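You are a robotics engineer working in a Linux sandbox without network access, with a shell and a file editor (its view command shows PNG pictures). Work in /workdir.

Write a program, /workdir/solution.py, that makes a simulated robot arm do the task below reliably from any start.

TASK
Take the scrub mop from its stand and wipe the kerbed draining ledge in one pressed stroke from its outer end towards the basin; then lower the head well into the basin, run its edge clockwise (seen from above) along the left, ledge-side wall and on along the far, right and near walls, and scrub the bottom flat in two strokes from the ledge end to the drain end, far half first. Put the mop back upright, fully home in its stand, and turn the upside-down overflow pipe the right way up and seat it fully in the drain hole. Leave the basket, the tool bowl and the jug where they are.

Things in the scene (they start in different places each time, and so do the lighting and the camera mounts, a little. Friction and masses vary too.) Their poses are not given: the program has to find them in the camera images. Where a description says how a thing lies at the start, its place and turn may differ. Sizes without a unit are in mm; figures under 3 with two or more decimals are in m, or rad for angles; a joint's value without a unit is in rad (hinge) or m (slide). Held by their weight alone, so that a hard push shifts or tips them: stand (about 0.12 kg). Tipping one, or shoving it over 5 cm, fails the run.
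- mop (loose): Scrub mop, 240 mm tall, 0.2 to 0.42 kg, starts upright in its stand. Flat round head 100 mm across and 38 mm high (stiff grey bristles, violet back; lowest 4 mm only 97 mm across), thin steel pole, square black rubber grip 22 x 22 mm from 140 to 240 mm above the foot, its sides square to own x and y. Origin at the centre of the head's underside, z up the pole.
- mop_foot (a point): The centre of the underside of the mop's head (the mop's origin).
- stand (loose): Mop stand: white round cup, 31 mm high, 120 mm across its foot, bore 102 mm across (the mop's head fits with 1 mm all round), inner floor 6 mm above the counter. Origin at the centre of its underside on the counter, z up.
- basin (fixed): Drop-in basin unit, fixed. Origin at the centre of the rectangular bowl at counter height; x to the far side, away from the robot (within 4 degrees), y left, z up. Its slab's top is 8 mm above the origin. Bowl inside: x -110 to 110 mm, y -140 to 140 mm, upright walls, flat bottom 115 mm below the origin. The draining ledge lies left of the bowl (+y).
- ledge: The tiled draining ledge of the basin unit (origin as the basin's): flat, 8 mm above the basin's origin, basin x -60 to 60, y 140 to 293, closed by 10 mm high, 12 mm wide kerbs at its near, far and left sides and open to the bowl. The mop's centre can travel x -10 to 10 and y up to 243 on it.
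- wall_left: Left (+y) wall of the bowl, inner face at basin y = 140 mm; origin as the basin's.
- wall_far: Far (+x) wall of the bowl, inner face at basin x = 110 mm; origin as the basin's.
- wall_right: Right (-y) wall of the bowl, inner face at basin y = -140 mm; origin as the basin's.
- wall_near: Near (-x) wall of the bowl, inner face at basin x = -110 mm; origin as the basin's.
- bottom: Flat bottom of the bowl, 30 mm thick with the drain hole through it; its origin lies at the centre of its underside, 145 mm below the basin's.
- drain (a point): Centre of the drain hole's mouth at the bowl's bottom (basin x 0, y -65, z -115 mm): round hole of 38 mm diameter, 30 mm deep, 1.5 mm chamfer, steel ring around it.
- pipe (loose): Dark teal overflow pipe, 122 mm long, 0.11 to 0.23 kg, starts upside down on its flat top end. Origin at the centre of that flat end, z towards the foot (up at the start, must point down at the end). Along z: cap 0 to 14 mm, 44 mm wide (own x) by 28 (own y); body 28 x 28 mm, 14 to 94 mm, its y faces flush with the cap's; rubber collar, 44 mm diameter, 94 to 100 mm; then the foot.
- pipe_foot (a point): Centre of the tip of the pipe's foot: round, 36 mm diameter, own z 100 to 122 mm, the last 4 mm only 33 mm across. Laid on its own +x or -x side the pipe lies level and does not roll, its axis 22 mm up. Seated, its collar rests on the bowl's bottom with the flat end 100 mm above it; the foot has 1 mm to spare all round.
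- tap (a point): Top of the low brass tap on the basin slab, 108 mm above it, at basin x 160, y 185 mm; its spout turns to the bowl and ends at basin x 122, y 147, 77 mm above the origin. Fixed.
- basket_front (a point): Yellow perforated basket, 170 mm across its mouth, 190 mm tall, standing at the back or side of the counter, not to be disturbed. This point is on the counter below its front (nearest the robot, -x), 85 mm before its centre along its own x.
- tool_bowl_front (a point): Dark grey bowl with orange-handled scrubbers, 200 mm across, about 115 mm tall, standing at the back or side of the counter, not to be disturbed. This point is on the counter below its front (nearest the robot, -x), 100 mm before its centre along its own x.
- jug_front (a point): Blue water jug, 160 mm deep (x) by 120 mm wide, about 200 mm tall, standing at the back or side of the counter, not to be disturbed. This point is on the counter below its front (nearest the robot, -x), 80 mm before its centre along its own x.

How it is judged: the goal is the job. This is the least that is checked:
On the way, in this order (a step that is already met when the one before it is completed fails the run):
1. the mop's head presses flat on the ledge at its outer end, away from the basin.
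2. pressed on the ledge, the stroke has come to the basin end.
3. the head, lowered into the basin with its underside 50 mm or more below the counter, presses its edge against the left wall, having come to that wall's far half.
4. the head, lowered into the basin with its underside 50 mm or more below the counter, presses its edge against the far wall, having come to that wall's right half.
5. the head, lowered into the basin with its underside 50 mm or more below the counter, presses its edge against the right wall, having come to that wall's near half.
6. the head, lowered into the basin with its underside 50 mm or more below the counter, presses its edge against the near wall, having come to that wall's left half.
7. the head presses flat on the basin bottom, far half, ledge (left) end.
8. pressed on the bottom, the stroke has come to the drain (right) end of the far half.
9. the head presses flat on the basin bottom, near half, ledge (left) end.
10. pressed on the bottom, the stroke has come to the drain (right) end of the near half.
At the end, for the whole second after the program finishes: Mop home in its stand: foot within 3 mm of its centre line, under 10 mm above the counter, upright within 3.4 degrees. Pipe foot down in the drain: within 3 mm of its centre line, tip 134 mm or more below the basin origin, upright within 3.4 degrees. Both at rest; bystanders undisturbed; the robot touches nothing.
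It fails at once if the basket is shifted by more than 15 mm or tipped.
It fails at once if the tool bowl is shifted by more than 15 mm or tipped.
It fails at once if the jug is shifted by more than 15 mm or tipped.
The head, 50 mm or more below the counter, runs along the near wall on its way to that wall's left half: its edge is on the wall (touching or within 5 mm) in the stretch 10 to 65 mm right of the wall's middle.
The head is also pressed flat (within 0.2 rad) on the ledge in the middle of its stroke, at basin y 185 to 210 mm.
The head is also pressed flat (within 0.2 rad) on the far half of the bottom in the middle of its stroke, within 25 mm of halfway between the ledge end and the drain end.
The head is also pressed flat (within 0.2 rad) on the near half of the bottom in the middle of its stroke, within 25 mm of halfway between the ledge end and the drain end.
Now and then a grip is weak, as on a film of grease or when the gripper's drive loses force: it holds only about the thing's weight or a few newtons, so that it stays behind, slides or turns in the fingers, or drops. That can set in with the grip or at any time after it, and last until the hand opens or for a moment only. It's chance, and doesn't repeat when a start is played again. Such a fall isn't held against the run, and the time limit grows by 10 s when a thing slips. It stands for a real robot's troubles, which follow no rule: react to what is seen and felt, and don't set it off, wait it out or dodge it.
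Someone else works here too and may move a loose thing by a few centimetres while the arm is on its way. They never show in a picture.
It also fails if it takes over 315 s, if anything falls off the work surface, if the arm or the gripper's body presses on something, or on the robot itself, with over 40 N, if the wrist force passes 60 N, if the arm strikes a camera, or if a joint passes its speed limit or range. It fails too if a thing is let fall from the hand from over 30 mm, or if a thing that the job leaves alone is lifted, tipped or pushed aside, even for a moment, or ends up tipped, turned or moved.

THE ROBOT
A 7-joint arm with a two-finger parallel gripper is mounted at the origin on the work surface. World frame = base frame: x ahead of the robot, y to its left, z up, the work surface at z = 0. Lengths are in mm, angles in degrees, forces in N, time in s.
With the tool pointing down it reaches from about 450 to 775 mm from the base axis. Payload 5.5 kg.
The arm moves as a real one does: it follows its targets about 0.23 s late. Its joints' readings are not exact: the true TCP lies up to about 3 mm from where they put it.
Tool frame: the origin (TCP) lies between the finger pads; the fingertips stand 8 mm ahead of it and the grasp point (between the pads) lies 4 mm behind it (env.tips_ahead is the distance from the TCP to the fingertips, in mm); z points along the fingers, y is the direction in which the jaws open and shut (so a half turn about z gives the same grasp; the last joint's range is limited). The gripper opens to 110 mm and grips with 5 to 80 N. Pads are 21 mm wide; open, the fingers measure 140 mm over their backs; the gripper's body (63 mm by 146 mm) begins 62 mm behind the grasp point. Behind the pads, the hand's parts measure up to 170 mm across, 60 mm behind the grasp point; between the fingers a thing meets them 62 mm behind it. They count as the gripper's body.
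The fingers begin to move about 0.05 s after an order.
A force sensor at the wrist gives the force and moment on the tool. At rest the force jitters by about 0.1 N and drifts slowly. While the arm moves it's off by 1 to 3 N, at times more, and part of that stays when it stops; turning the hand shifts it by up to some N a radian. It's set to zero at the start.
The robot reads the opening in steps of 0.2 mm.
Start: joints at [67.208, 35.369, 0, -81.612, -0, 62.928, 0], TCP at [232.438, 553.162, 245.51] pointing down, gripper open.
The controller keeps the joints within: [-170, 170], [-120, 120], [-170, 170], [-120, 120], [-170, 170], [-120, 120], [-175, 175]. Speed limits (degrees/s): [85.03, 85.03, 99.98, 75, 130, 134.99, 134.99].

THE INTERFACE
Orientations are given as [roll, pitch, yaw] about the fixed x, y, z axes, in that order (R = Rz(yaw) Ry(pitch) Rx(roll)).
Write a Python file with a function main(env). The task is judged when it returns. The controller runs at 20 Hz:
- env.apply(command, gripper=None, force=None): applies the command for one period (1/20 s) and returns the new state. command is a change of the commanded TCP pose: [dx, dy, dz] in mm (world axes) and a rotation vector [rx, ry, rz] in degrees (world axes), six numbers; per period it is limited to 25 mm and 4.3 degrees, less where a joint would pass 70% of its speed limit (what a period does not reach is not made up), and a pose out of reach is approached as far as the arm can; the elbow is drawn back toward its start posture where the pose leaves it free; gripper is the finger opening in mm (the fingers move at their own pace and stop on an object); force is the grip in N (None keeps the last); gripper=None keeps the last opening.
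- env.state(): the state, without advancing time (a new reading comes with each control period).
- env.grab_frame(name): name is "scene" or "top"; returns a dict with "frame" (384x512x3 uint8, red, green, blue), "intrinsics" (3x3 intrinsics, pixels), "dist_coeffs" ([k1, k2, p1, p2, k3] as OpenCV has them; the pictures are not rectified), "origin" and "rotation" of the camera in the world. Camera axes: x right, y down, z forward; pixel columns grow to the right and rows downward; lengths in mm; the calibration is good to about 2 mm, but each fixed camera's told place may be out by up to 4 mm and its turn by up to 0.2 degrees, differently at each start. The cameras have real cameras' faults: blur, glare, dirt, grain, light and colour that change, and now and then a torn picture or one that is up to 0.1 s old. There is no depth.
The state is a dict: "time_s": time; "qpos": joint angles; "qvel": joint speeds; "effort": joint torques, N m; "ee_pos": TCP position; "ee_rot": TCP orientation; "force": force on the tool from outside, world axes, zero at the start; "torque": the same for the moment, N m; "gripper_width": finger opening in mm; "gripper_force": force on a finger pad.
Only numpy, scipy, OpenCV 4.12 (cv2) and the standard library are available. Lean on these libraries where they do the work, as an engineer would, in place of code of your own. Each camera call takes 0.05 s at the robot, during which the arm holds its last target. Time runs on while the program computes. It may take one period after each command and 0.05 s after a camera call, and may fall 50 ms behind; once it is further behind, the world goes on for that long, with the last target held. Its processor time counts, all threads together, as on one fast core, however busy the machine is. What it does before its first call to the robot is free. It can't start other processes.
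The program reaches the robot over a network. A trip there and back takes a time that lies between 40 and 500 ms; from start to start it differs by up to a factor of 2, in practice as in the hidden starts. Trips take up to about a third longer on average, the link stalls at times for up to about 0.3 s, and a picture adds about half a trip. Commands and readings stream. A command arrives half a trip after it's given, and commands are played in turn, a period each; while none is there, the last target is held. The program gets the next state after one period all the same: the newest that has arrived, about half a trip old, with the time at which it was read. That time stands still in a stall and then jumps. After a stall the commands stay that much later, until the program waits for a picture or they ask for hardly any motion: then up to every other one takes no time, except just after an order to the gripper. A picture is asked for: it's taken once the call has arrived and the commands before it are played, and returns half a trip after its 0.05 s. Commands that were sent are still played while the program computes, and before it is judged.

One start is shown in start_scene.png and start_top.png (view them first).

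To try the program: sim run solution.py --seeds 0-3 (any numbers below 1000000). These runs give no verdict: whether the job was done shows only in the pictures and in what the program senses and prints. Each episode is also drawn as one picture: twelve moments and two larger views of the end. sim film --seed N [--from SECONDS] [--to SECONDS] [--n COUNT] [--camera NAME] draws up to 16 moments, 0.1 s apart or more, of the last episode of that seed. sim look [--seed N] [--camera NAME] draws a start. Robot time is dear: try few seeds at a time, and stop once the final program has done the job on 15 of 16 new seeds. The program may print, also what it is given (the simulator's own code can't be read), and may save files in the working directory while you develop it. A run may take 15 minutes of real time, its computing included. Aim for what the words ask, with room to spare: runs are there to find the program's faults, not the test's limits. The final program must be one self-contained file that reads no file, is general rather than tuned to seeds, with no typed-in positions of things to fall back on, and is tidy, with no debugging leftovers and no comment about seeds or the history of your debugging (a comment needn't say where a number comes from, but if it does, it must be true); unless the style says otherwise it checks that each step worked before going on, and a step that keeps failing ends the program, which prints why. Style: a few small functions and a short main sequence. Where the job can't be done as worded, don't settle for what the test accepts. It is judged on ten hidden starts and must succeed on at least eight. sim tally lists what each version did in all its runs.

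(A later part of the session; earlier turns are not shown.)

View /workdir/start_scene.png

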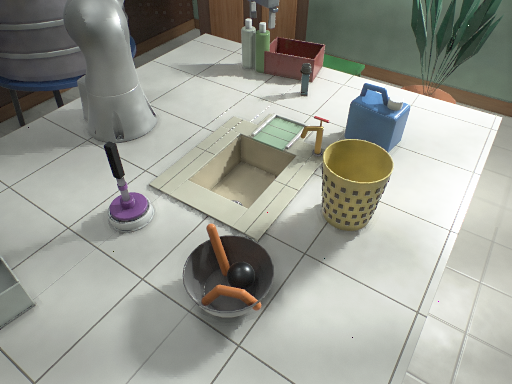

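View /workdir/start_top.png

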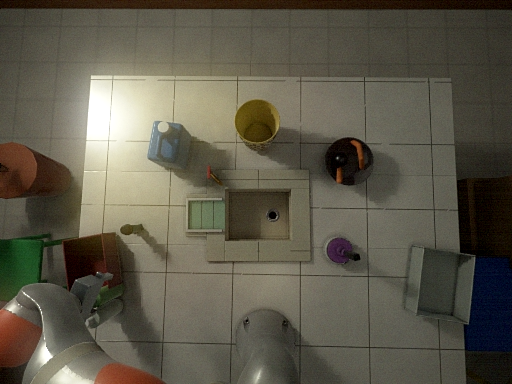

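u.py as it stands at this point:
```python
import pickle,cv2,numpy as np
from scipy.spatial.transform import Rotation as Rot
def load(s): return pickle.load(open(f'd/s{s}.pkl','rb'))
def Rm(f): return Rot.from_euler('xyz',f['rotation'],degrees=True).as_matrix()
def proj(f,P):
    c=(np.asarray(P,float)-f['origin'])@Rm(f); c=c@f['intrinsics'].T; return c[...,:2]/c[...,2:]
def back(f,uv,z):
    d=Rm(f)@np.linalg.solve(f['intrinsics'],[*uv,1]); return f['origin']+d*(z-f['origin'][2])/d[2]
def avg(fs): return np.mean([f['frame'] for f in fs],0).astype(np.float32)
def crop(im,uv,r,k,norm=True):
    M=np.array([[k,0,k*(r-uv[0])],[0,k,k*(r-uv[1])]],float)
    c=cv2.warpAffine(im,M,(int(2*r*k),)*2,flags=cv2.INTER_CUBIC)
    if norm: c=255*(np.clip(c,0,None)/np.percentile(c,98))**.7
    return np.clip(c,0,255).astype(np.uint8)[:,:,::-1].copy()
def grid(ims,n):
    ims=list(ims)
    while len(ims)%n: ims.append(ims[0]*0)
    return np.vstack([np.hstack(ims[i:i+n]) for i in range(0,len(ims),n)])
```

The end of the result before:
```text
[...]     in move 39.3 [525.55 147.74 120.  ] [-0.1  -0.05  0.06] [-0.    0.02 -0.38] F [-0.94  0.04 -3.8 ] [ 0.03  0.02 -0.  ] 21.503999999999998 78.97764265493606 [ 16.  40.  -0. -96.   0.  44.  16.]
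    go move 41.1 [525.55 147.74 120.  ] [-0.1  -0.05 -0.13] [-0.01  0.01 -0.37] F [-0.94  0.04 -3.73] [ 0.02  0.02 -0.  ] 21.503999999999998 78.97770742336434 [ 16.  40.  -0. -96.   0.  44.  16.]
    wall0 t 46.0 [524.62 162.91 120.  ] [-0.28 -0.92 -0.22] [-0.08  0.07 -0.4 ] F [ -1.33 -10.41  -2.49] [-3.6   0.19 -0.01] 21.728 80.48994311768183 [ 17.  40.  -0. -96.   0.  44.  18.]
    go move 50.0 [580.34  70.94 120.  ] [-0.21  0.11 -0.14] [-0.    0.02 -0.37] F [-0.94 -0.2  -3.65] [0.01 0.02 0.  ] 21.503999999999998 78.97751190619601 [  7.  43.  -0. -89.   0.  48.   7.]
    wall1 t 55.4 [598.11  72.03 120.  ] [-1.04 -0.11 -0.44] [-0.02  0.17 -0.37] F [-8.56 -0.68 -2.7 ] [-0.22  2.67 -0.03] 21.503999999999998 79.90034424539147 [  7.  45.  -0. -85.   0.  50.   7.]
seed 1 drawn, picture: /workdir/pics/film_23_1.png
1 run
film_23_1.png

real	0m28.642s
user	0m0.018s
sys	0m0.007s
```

View /workdir/pics/film_23_1.png

```bash
cd /workdir; python3 - <<'E'
from u import *
np.set_printoptions(precision=2,suppress=True,linewidth=250)
L,P=pickle.load(open('d/e.pkl','rb'))
for tag,sl in (('g2',slice(0,26,2)),('lift',slice(0,40,4)),('carry',slice(0,130,6)),('touch',slice(36,70,2)),('stroke',slice(0,80,4)),('wall0',slice(40,140,4)),('wall1',slice(40,160,4))):
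    for t,p,R,s in [l for l in L if l[0]==tag][sl]: print(t,'%.2f'%s['time_s'],p,s['ee_pos']-p,s['force'],s['torque'],'%.1f %.0f'%(s['gripper_width'],s['gripper_force']))
cv2.imwrite('a.png',grid([F[n][0]['frame'][:,:,::-1] for F in P[1:] for n in F],4))
cv2.imwrite('b.png',grid([crop(avg(F[n]),proj(F[n][0],[424,-332,20]),*((40,9) if n=='scene' else (24,15)),norm=False) for F in P[1:] for n in F],4))
cv2.imwrite('c.png',grid([crop(avg(F[n]),proj(F[n][0],[530,200,0]),70,5) for F in (load(8),load(17)) for n in F],2))
E
```

View /workdir/a.png

View /workdir/b.png

View /workdir/c.png

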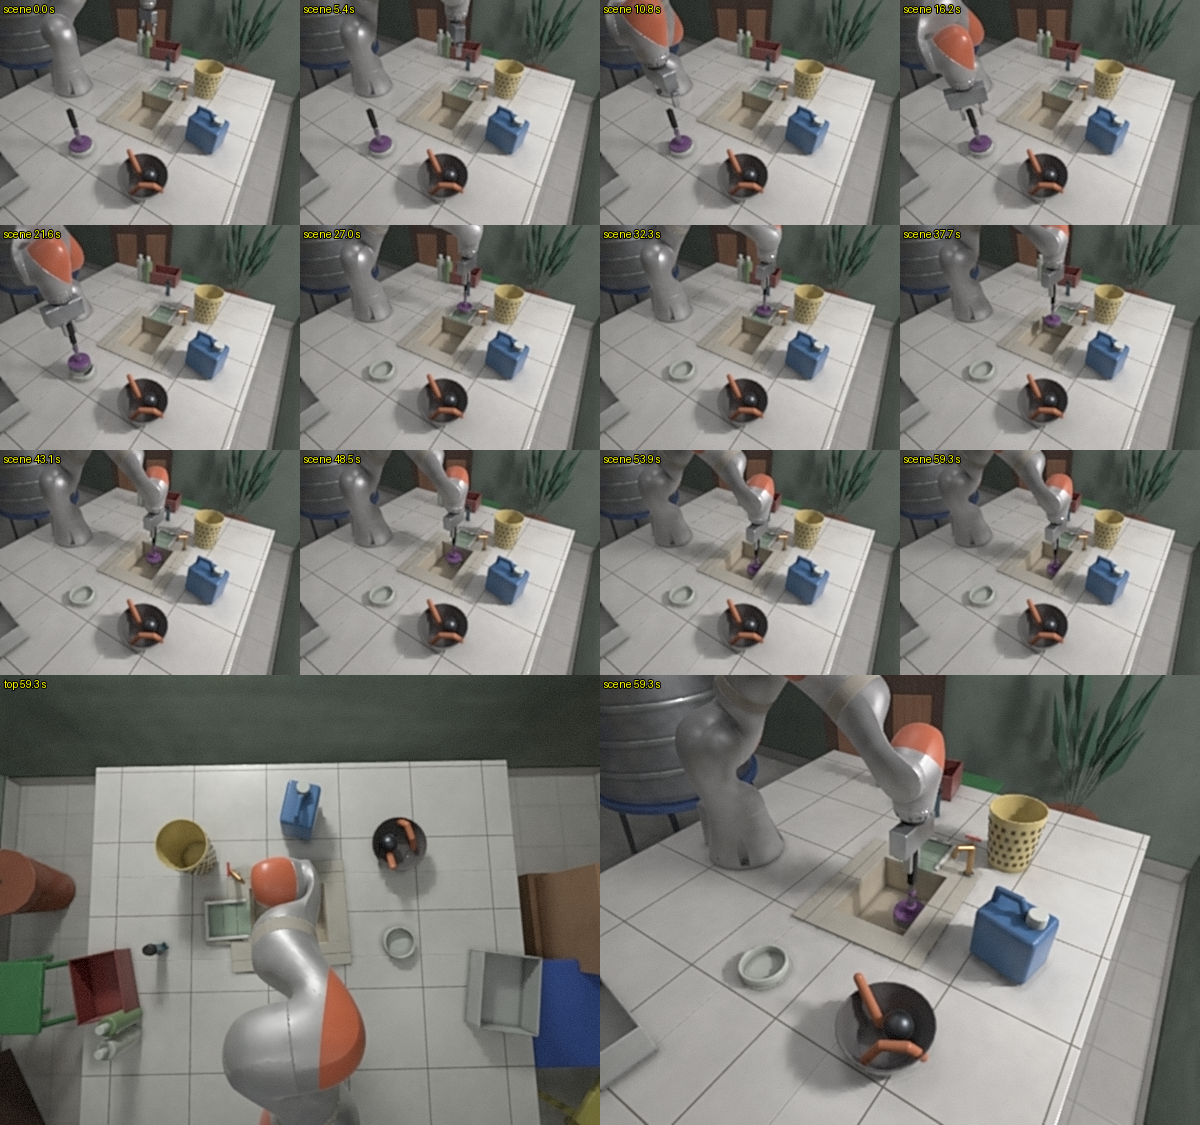

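```text
g2 17.17 [ 423.77 -332.3   206.  ] [ 0.01  0.02 -0.  ] [-1.13 -0.03  0.01] [-0.01 -0.01  0.01] 60.0 0
g2 17.27 [ 423.77 -332.3   206.  ] [-0.02  0.01 -0.  ] [-1.07  0.09  0.05] [ 0.   -0.    0.01] 56.9 0
g2 17.37 [ 423.77 -332.3   206.  ] [-0.01 -0.06  0.04] [-1.22 -1.83  1.36] [-0.28  0.05  0.01] 24.4 1
g2 17.47 [ 423.77 -332.3   206.  ] [-0.1   0.12 -0.12] [-1.23  0.14 -4.1 ] [0.05 0.04 0.  ] 21.7 78
g2 17.56 [ 423.77 -332.3   206.  ] [-0.07  0.08 -0.12] [-1.08  0.25 -4.01] [ 0.09 -0.02  0.  ] 21.7 78
g2 17.66 [ 423.77 -332.3   206.  ] [-0.08  0.09 -0.13] [-1.07  0.23 -4.11] [ 0.09 -0.02  0.  ] 21.7 78
g2 17.76 [ 423.77 -332.3   206.  ] [-0.09  0.07 -0.14] [-0.98  0.29 -4.05] [ 0.09 -0.01  0.01] 21.7 78
g2 17.86 [ 423.77 -332.3   206.  ] [-0.07  0.09 -0.15] [-1.    0.29 -4.02] [ 0.09 -0.01  0.01] 21.7 78
g2 17.96 [ 423.77 -332.3   206.  ] [-0.09  0.1  -0.13] [-1.04  0.31 -4.13] [ 0.08 -0.01 -0.  ] 21.7 78
g2 18.06 [ 423.77 -332.3   206.  ] [-0.09  0.12 -0.15] [-0.94  0.27 -3.96] [ 0.08 -0.01  0.  ] 21.7 78
g2 18.16 [ 423.77 -332.3   206.  ] [-0.09  0.11 -0.14] [-1.03  0.15 -4.05] [ 0.08 -0.01  0.  ] 21.7 78
g2 18.26 [ 423.77 -332.3   206.  ] [-0.11  0.05 -0.13] [-0.95  0.23 -4.03] [ 0.07 -0.01  0.  ] 21.7 78
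g2 18.36 [ 423.77 -332.3   206.  ] [-0.09  0.11 -0.15] [-1.06  0.3  -4.02] [ 0.07 -0.    0.  ] 21.7 78
lift 18.41 [ 423.77 -332.3   206.19] [-0.08  0.07 -0.31] [-1.02  0.14 -3.95] [ 0.07 -0.    0.  ] 21.7 78
lift 18.62 [ 423.77 -332.3   210.65] [-0.11  0.11 -4.63] [-0.91  0.33 -4.23] [ 0.07 -0.01 -0.  ] 21.7 78
lift 18.82 [ 423.77 -332.3   219.89] [ -0.11   0.1  -11.19] [-1.02 -0.04 -4.49] [ 0.07 -0.01  0.  ] 21.7 78
lift 19.02 [ 423.77 -332.3   231.44] [ -0.09   0.07 -15.68] [-1.13  0.15 -4.32] [ 0.08 -0.01  0.01] 21.7 78
lift 19.21 [ 423.77 -332.3   242.2 ] [ -0.07   0.04 -16.67] [-1.22 -0.28 -4.12] [0.01 0.01 0.  ] 21.7 78
lift 19.41 [ 423.77 -332.3   249.29] [ -0.02   0.02 -12.87] [-0.82 -0.35 -4.02] [ 0.02 -0.    0.01] 21.7 78
lift 19.61 [ 423.77 -332.3   251.  ] [-0.04  0.03 -5.87] [-1.26 -0.03 -3.77] [ 0.03 -0.   -0.  ] 21.7 78
lift 19.81 [ 423.77 -332.3   251.  ] [-0.06  0.06 -1.52] [-0.79 -0.33 -3.96] [ 0.02 -0.    0.  ] 21.7 78
lift 20.01 [ 423.77 -332.3   251.  ] [-0.05  0.09 -0.39] [-1.07  0.02 -4.21] [ 0.03 -0.01  0.  ] 21.7 78
lift 20.21 [ 423.77 -332.3   251.  ] [-0.06  0.08 -0.19] [-1.09  0.02 -4.17] [ 0.02 -0.01  0.01] 21.7 78
carry 21.38 [ 423.82 -331.94  251.  ] [-0.13 -0.3  -0.13] [-1.01 -0.13 -4.28] [ 0.02 -0.01  0.  ] 21.7 78
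carry 21.69 [ 426.31 -314.85  250.97] [ -2.35 -15.52  -0.11] [-1.07 -0.49 -3.75] [-0.04  0.02 -0.  ] 21.7 78
carry 21.99 [ 432.33 -273.45  250.91] [ -5.57 -38.57  -0.06] [-1.49 -1.09 -3.91] [-0.05  0.01 -0.  ] 21.7 78
carry 22.28 [ 441.4  -211.12  250.81] [ -8.49 -60.86   0.01] [-0.65 -0.7  -3.38] [-0.04  0.02  0.  ] 21.7 78
carry 22.58 [ 452.77 -132.88  250.69] [-10.38 -77.51   0.07] [ 0.65  0.29 -3.1 ] [-0.02  0.01 -0.  ] 21.7 78
carry 22.89 [465.54 -45.09 250.55] [-11.07 -85.68   0.06] [ 0.01 -0.07 -4.21] [-0.  0.  0.] 21.7 78
carry 23.18 [478.66  45.14 250.41] [-11.64 -91.55   0.04] [ 0.45 -0.12 -3.88] [ 0.02  0.01 -0.  ] 21.7 78
carry 23.49 [491.08 130.5  250.27] [-10.66 -85.25   0.  ] [-0.59 -1.82 -5.72] [0.05 0.01 0.  ] 21.7 78
carry 23.78 [501.78 204.09 250.15] [ -9.6  -76.58   0.09] [-0.63 -0.59 -3.38] [ 0.07  0.01 -0.  ] 21.7 78
carry 24.08 [509.9  259.93 250.07] [ -7.43 -59.11   0.15] [-1.2   0.6  -4.13] [0.09 0.01 0.01] 21.7 78
carry 24.38 [514.79 293.51 250.01] [ -4.75 -36.76   0.01] [-0.97  0.17 -4.36] [0.11 0.   0.  ] 21.7 78
carry 24.68 [516.09 302.45 250.  ] [ -1.58 -11.93  -0.1 ] [-0.56  1.09 -4.14] [ 0.12 -0.    0.  ] 21.7 78
carry 24.99 [516.09 302.45 250.  ] [-0.22 -1.21 -0.16] [-0.54  0.08 -4.32] [0.05 0.01 0.  ] 21.7 78
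carry 25.28 [516.09 302.45 250.  ] [-0.1  -0.13 -0.18] [-0.61  0.   -3.96] [ 0.04  0.02 -0.  ] 21.7 78
carry 26.68 [516.09 302.45 232.  ] [-0.04 -0.04 17.26] [-0.91 -0.17 -3.14] [ 0.03  0.02 -0.  ] 21.7 78
carry 26.98 [516.09 302.45 214.  ] [ 0.   -0.01 16.95] [-1.26  0.26 -3.7 ] [0.04 0.02 0.  ] 21.7 78
carry 27.27 [516.09 302.45 214.  ] [-0.12 -0.04  1.83] [-0.66  0.1  -4.27] [ 0.03  0.01 -0.01] 21.7 78
carry 27.58 [516.09 302.45 214.  ] [-0.11 -0.01 -0.01] [-0.97  0.08 -4.04] [0.04 0.02 0.  ] 21.7 78
touch 29.48 [516.09 302.45 208.45] [-0.06 -0.04  0.78] [-0.94  0.11 -4.07] [ 0.03  0.02 -0.  ] 21.7 78
touch 29.57 [516.09 302.45 208.15] [-0.1  -0.05  0.74] [-0.64  0.09 -3.9 ] [ 0.03  0.02 -0.  ] 21.7 78
touch 29.68 [516.09 302.45 207.85] [-0.12 -0.01  0.75] [-0.68  0.03 -4.05] [0.04 0.02 0.  ] 21.7 78
touch 29.78 [516.09 302.45 207.55] [-0.1  -0.05  0.74] [-0.91  0.06 -3.98] [0.03 0.01 0.  ] 21.7 78
touch 29.88 [516.09 302.45 207.25] [-0.09 -0.04  0.77] [-0.79  0.1  -4.  ] [ 0.03  0.02 -0.  ] 21.7 78
touch 29.98 [516.09 302.45 206.95] [-0.09 -0.01  0.75] [-0.83  0.13 -3.95] [ 0.03  0.02 -0.  ] 21.7 78
touch 30.08 [516.09 302.45 206.65] [-0.11 -0.02  0.74] [-0.98 -0.24 -2.74] [-0.01  0.02 -0.  ] 21.7 78
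touch 30.18 [516.09 302.45 206.35] [ 0.02 -0.02  0.92] [-1.   -0.97  2.52] [-0.11  0.01  0.  ] 21.7 78
touch 30.28 [516.09 302.45 206.2 ] [ 0.15 -0.04  0.93] [-0.8  -1.89  7.74] [-0.25  0.02  0.  ] 21.7 78
touch 30.38 [516.09 302.45 206.2 ] [0.28 0.01 0.85] [-0.75 -2.51 12.46] [-0.35  0.01 -0.  ] 21.7 78
touch 30.48 [516.09 302.45 206.2 ] [ 0.36 -0.01  0.77] [-0.82 -3.04 15.81] [-0.44  0.03 -0.  ] 21.7 78
touch 30.57 [516.09 302.45 206.2 ] [0.43 0.02 0.76] [-0.8  -3.26 17.  ] [-0.46  0.02 -0.  ] 21.7 78
touch 30.68 [516.09 302.45 206.2 ] [0.44 0.03 0.73] [-0.9  -3.34 17.7 ] [-0.48  0.04 -0.  ] 21.7 78
touch 30.78 [516.09 302.45 206.2 ] [0.46 0.01 0.73] [-0.97 -3.32 18.14] [-0.49  0.04 -0.  ] 21.7 78
touch 30.88 [516.09 302.45 206.2 ] [0.43 0.05 0.71] [-0.96 -3.39 18.21] [-0.5   0.04 -0.  ] 21.7 78
touch 30.98 [516.09 302.45 206.2 ] [ 0.47 -0.03  0.7 ] [-0.93 -3.41 18.2 ] [-0.5   0.04 -0.  ] 21.7 78
touch 31.07 [516.09 302.45 206.2 ] [ 0.47 -0.    0.73] [-0.95 -3.4  18.25] [-0.51  0.04 -0.01] 21.7 78
stroke 31.27 [516.09 302.41 206.2 ] [0.44 0.08 0.71] [-0.95 -3.62 18.32] [-0.5   0.04 -0.  ] 21.7 78
stroke 31.48 [516.16 301.33 206.2 ] [0.37 1.12 0.7 ] [-0.92 -3.25 18.04] [-0.47  0.04 -0.  ] 21.7 78
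stroke 31.68 [516.31 298.84 206.2 ] [0.28 2.98 0.64] [-0.74 -1.76 14.58] [ 0.04 -0.07 -0.01] 21.7 78
stroke 31.88 [516.54 295.05 206.2 ] [-0.14  5.16  0.32] [-2.52  0.33  4.13] [0.48 0.41 0.04] 21.5 79
stroke 32.08 [516.84 290.08 206.2 ] [-0.29  7.06  0.19] [-1.15  1.51  3.31] [0.85 0.11 0.  ] 21.5 79
stroke 32.27 [517.21 284.11 206.2 ] [-0.38  8.69  0.23] [-1.2   1.14  3.85] [ 0.84  0.1  -0.  ] 21.5 79
stroke 32.48 [517.62 277.37 206.2 ] [-0.46 10.    0.22] [-1.23  1.51  3.8 ] [ 0.84  0.1  -0.  ] 21.5 79
stroke 32.67 [518.07 270.08 206.2 ] [-0.53 10.98  0.19] [-1.12  1.35  3.81] [0.85 0.09 0.  ] 21.5 79
stroke 32.88 [518.53 262.53 206.2 ] [-0.53 11.54  0.19] [-1.1   1.52  4.5 ] [ 0.85  0.08 -0.  ] 21.5 79
stroke 33.08 [518.99 254.97 206.2 ] [-0.54 11.74  0.19] [-1.43  0.98  4.02] [0.86 0.09 0.01] 21.5 79
stroke 33.28 [519.44 247.69 206.2 ] [-0.51 11.15  0.19] [-0.44  1.04  4.29] [ 0.86  0.09 -0.  ] 21.5 79
stroke 33.48 [519.85 240.94 206.2 ] [-0.49 10.77  0.19] [-1.01  1.46  3.69] [ 0.86  0.08 -0.  ] 21.5 79
stroke 33.67 [520.21 234.97 206.2 ] [-0.42  9.76  0.21] [-0.78  1.96  4.4 ] [0.86 0.08 0.  ] 21.5 79
stroke 33.88 [520.52 230.   206.2 ] [-0.34  8.4   0.2 ] [-1.13  1.29  4.43] [ 0.87  0.08 -0.  ] 21.5 79
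stroke 34.08 [520.75 226.21 206.2 ] [-0.25  6.5   0.21] [-1.1   1.31  3.84] [ 0.86  0.08 -0.01] 21.5 79
stroke 34.27 [520.9  223.73 206.2 ] [-0.14  4.79  0.22] [-1.28  1.15  4.39] [0.87 0.08 0.  ] 21.5 79
stroke 34.48 [520.97 222.65 206.2 ] [-0.02  2.73  0.17] [-0.96  1.26  4.28] [ 0.87  0.08 -0.  ] 21.5 79
stroke 34.68 [520.97 222.6  206.2 ] [0.1  0.89 0.18] [-0.97  1.16  4.29] [0.87 0.08 0.  ] 21.5 79
stroke 34.88 [520.97 222.6  206.2 ] [0.13 0.34 0.18] [-1.    1.23  4.18] [ 0.87  0.08 -0.  ] 21.5 79
stroke 35.08 [520.97 222.6  206.2 ] [0.11 0.26 0.17] [-1.09  1.31  4.13] [0.87 0.08 0.01] 21.5 79
wall0 43.20 [525.05 155.93 120.  ] [-0.05 -1.25 -0.13] [-1.02  0.03 -4.  ] [0.02 0.02 0.01] 21.5 79
wall0 43.41 [525.   156.72 120.  ] [-0.07 -1.22 -0.13] [-1.12 -0.16 -3.83] [0.02 0.01 0.  ] 21.5 79
wall0 43.60 [524.95 157.52 120.  ] [-0.04 -1.25 -0.13] [-0.92 -0.17 -3.99] [ 0.03  0.01 -0.  ] 21.5 79
wall0 43.80 [524.9  158.32 120.  ] [-0.03 -1.27 -0.11] [-0.83 -0.23 -4.03] [0.02 0.01 0.  ] 21.5 79
wall0 44.00 [524.85 159.12 120.  ] [-0.06 -1.31 -0.13] [-0.99 -1.14 -3.75] [-0.3   0.03  0.01] 21.5 79
wall0 44.20 [524.81 159.92 120.  ] [-0.09 -1.43 -0.15] [-0.8  -2.65 -3.52] [-0.85  0.05  0.01] 21.5 79
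wall0 44.41 [524.76 160.72 120.  ] [-0.1  -1.53 -0.16] [-1.03 -4.19 -3.46] [-1.42  0.06 -0.  ] 21.5 79
wall0 44.61 [524.71 161.52 120.  ] [-0.12 -1.68 -0.17] [-1.01 -5.7  -3.31] [-1.95  0.08  0.  ] 21.5 80
wall0 44.80 [524.66 162.31 120.  ] [-0.14 -1.84 -0.17] [-1.03 -7.08 -3.11] [-2.46  0.11  0.  ] 21.5 80
wall0 45.00 [524.62 162.91 120.  ] [-0.15 -1.77 -0.17] [-1.11 -8.65 -3.06] [-2.98  0.15 -0.  ] 21.7 80
wall0 45.20 [524.62 162.91 120.  ] [-0.25 -1.18 -0.21] [-1.4  -9.65 -2.69] [-3.4   0.17 -0.  ] 21.7 80
wall0 45.40 [524.62 162.91 120.  ] [-0.29 -0.97 -0.23] [ -1.4  -10.3   -2.51] [-3.54  0.19 -0.01] 21.7 80
wall0 45.61 [524.62 162.91 120.  ] [-0.29 -0.94 -0.22] [ -1.29 -10.26  -2.55] [-3.57  0.19 -0.  ] 21.7 80
wall0 45.80 [524.62 162.91 120.  ] [-0.27 -0.94 -0.24] [ -1.38 -10.34  -2.6 ] [-3.58  0.19 -0.  ] 21.7 80
wall0 46.00 [524.63 162.71 120.  ] [-0.26 -0.75 -0.21] [ -1.39 -10.26  -2.52] [-3.59  0.19 -0.  ] 21.7 80
wall0 46.20 [524.68 161.91 120.  ] [-0.34 -0.03 -0.23] [ -1.34 -10.08  -3.14] [-3.53  0.17 -0.  ] 21.7 80
wall0 46.41 [524.73 161.12 120.  ] [-0.37  0.3  -0.27] [-1.27 -8.25 -5.3 ] [-3.05  0.09 -0.01] 21.7 80
wall0 46.60 [524.78 160.32 120.  ] [-0.3   0.49 -0.24] [-0.96 -7.24 -5.04] [-2.59  0.01 -0.02] 21.7 80
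wall0 46.81 [524.83 159.52 120.  ] [-0.28  0.6  -0.23] [-0.54 -5.72 -4.87] [-2.05 -0.07 -0.03] 21.5 80
wall0 47.00 [524.88 158.72 120.  ] [-0.2   0.76 -0.18] [-0.44 -4.21 -4.45] [-1.55 -0.13 -0.02] 21.5 79
wall0 47.20 [524.93 157.92 120.  ] [-0.13  0.89 -0.12] [-0.59 -2.95 -4.26] [-1.03 -0.15 -0.03] 21.5 79
wall0 47.40 [524.98 157.12 120.  ] [-0.17  1.06 -0.12] [-0.61 -1.65 -3.91] [-0.51 -0.09 -0.01] 21.5 79
wall0 47.60 [525.03 156.32 120.  ] [-0.18  1.15 -0.11] [-0.89 -0.22 -3.79] [-0.02  0.01  0.  ] 21.5 79
wall0 47.80 [525.07 155.53 120.  ] [-0.16  1.19 -0.09] [-0.82  0.03 -3.84] [0.02 0.02 0.  ] 21.5 79
wall0 48.00 [525.12 154.73 120.  ] [-0.16  1.18 -0.08] [-0.78 -0.05 -3.57] [0.03 0.02 0.  ] 21.5 79
wall1 52.01 [588.53  71.44 120.  ] [-1.32 -0.05 -0.15] [-1.09 -0.22 -3.85] [0.02 0.02 0.01] 21.5 79
wall1 52.20 [589.32  71.49 120.  ] [-1.35 -0.09 -0.11] [-1.34 -0.18 -3.91] [ 0.01  0.15 -0.  ] 21.5 79
wall1 52.40 [590.12  71.54 120.  ] [-1.47 -0.09 -0.17] [-1.94 -0.17 -3.66] [-0.02  0.41 -0.01] 21.5 79
wall1 52.61 [590.92  71.59 120.  ] [-1.53 -0.09 -0.22] [-2.93 -0.58 -3.54] [-0.06  0.69 -0.01] 21.5 79
wall1 52.80 [591.72  71.64 120.  ] [-1.67 -0.08 -0.25] [-3.63 -0.28 -3.37] [-0.09  0.95 -0.02] 21.5 79
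wall1 53.00 [592.52  71.69 120.  ] [-1.76 -0.12 -0.28] [-4.51 -0.33 -3.26] [-0.12  1.21 -0.03] 21.5 79
wall1 53.20 [593.32  71.74 120.  ] [-1.82 -0.12 -0.27] [-5.18 -0.47 -3.26] [-0.16  1.47 -0.03] 21.5 79
wall1 53.40 [594.11  71.78 120.  ] [-1.92 -0.13 -0.33] [-5.98 -0.51 -2.99] [-0.15  1.69 -0.03] 21.5 79
wall1 53.61 [594.91  71.83 120.  ] [-1.94 -0.15 -0.34] [-6.45 -0.52 -2.9 ] [-0.18  1.92 -0.04] 21.5 79
wall1 53.80 [595.71  71.88 120.  ] [-2.08 -0.15 -0.38] [-7.25 -0.5  -2.92] [-0.12  2.18 -0.01] 21.5 79
wall1 54.01 [596.51  71.93 120.  ] [-2.09 -0.1  -0.42] [-7.51 -0.26 -2.75] [-0.04  2.28 -0.01] 21.5 80
wall1 54.20 [597.31  71.98 120.  ] [-2.13 -0.14 -0.37] [-7.9  -0.34 -2.84] [-0.14  2.41 -0.02] 21.5 80
wall1 54.40 [598.11  72.03 120.  ] [-2.27 -0.15 -0.45] [-8.97 -0.66 -2.29] [-0.18  2.64  0.01] 21.5 80
wall1 54.61 [598.11  72.03 120.  ] [-1.39 -0.1  -0.41] [-8.33 -0.86 -2.87] [-0.22  2.51 -0.03] 21.5 80
wall1 54.81 [598.11  72.03 120.  ] [-1.12 -0.1  -0.44] [-8.52 -0.76 -2.75] [-0.22  2.63 -0.02] 21.5 80
wall1 55.00 [598.11  72.03 120.  ] [-1.02 -0.09 -0.41] [-8.51 -0.69 -2.71] [-0.22  2.66 -0.03] 21.5 80
wall1 55.21 [598.11  72.03 120.  ] [-1.04 -0.12 -0.42] [-8.65 -0.75 -2.75] [-0.22  2.67 -0.03] 21.5 80
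wall1 55.40 [598.11  72.03 120.  ] [-1.04 -0.11 -0.44] [-8.56 -0.68 -2.7 ] [-0.22  2.67 -0.03] 21.5 80
wall1 55.60 [597.31  71.98 120.  ] [-0.26 -0.03 -0.44] [-8.3  -0.71 -3.11] [-0.22  2.63 -0.03] 21.5 80
wall1 55.80 [596.51  71.93 120.  ] [ 0.13 -0.03 -0.48] [-7.31 -0.64 -4.88] [-0.17  2.32 -0.02] 21.5 80
wall1 56.00 [595.71  71.88 120.  ] [ 0.28 -0.01 -0.45] [-6.49 -0.33 -4.74] [-0.11  2.05 -0.02] 21.5 80
wall1 56.21 [594.91  71.83 120.  ] [ 0.4   0.01 -0.39] [-5.62 -0.24 -4.62] [-0.06  1.75 -0.01] 21.5 80
wall1 56.41 [594.11  71.78 120.  ] [ 0.51  0.04 -0.35] [-4.87 -0.14 -4.6 ] [-0.04  1.47 -0.01] 21.5 80
wall1 56.61 [593.32  71.74 120.  ] [ 0.58  0.05 -0.32] [-3.96 -0.29 -4.58] [-0.03  1.19 -0.  ] 21.5 80
wall1 56.80 [592.52  71.69 120.  ] [ 0.75  0.01 -0.27] [-3.28 -0.02 -4.47] [-0.02  0.92 -0.  ] 21.5 80
wall1 57.01 [591.72  71.64 120.  ] [ 0.79  0.09 -0.25] [-2.68 -0.08 -4.07] [-0.01  0.62  0.  ] 21.5 80
wall1 57.21 [590.92  71.59 120.  ] [ 0.9   0.04 -0.2 ] [-1.84  0.23 -4.25] [0.   0.35 0.01] 21.5 80
wall1 57.40 [590.12  71.54 120.  ] [ 1.03  0.03 -0.17] [-1.09 -0.03 -3.86] [ 0.01  0.09 -0.  ] 21.5 80
wall1 57.60 [589.32  71.49 120.  ] [ 1.05  0.12 -0.16] [-0.88  0.12 -3.91] [ 0.02  0.   -0.  ] 21.5 80
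wall1 57.81 [588.53  71.44 120.  ] [ 1.06  0.07 -0.14] [-0.52  0.17 -3.8 ] [0.02 0.   0.  ] 21.5 80
```

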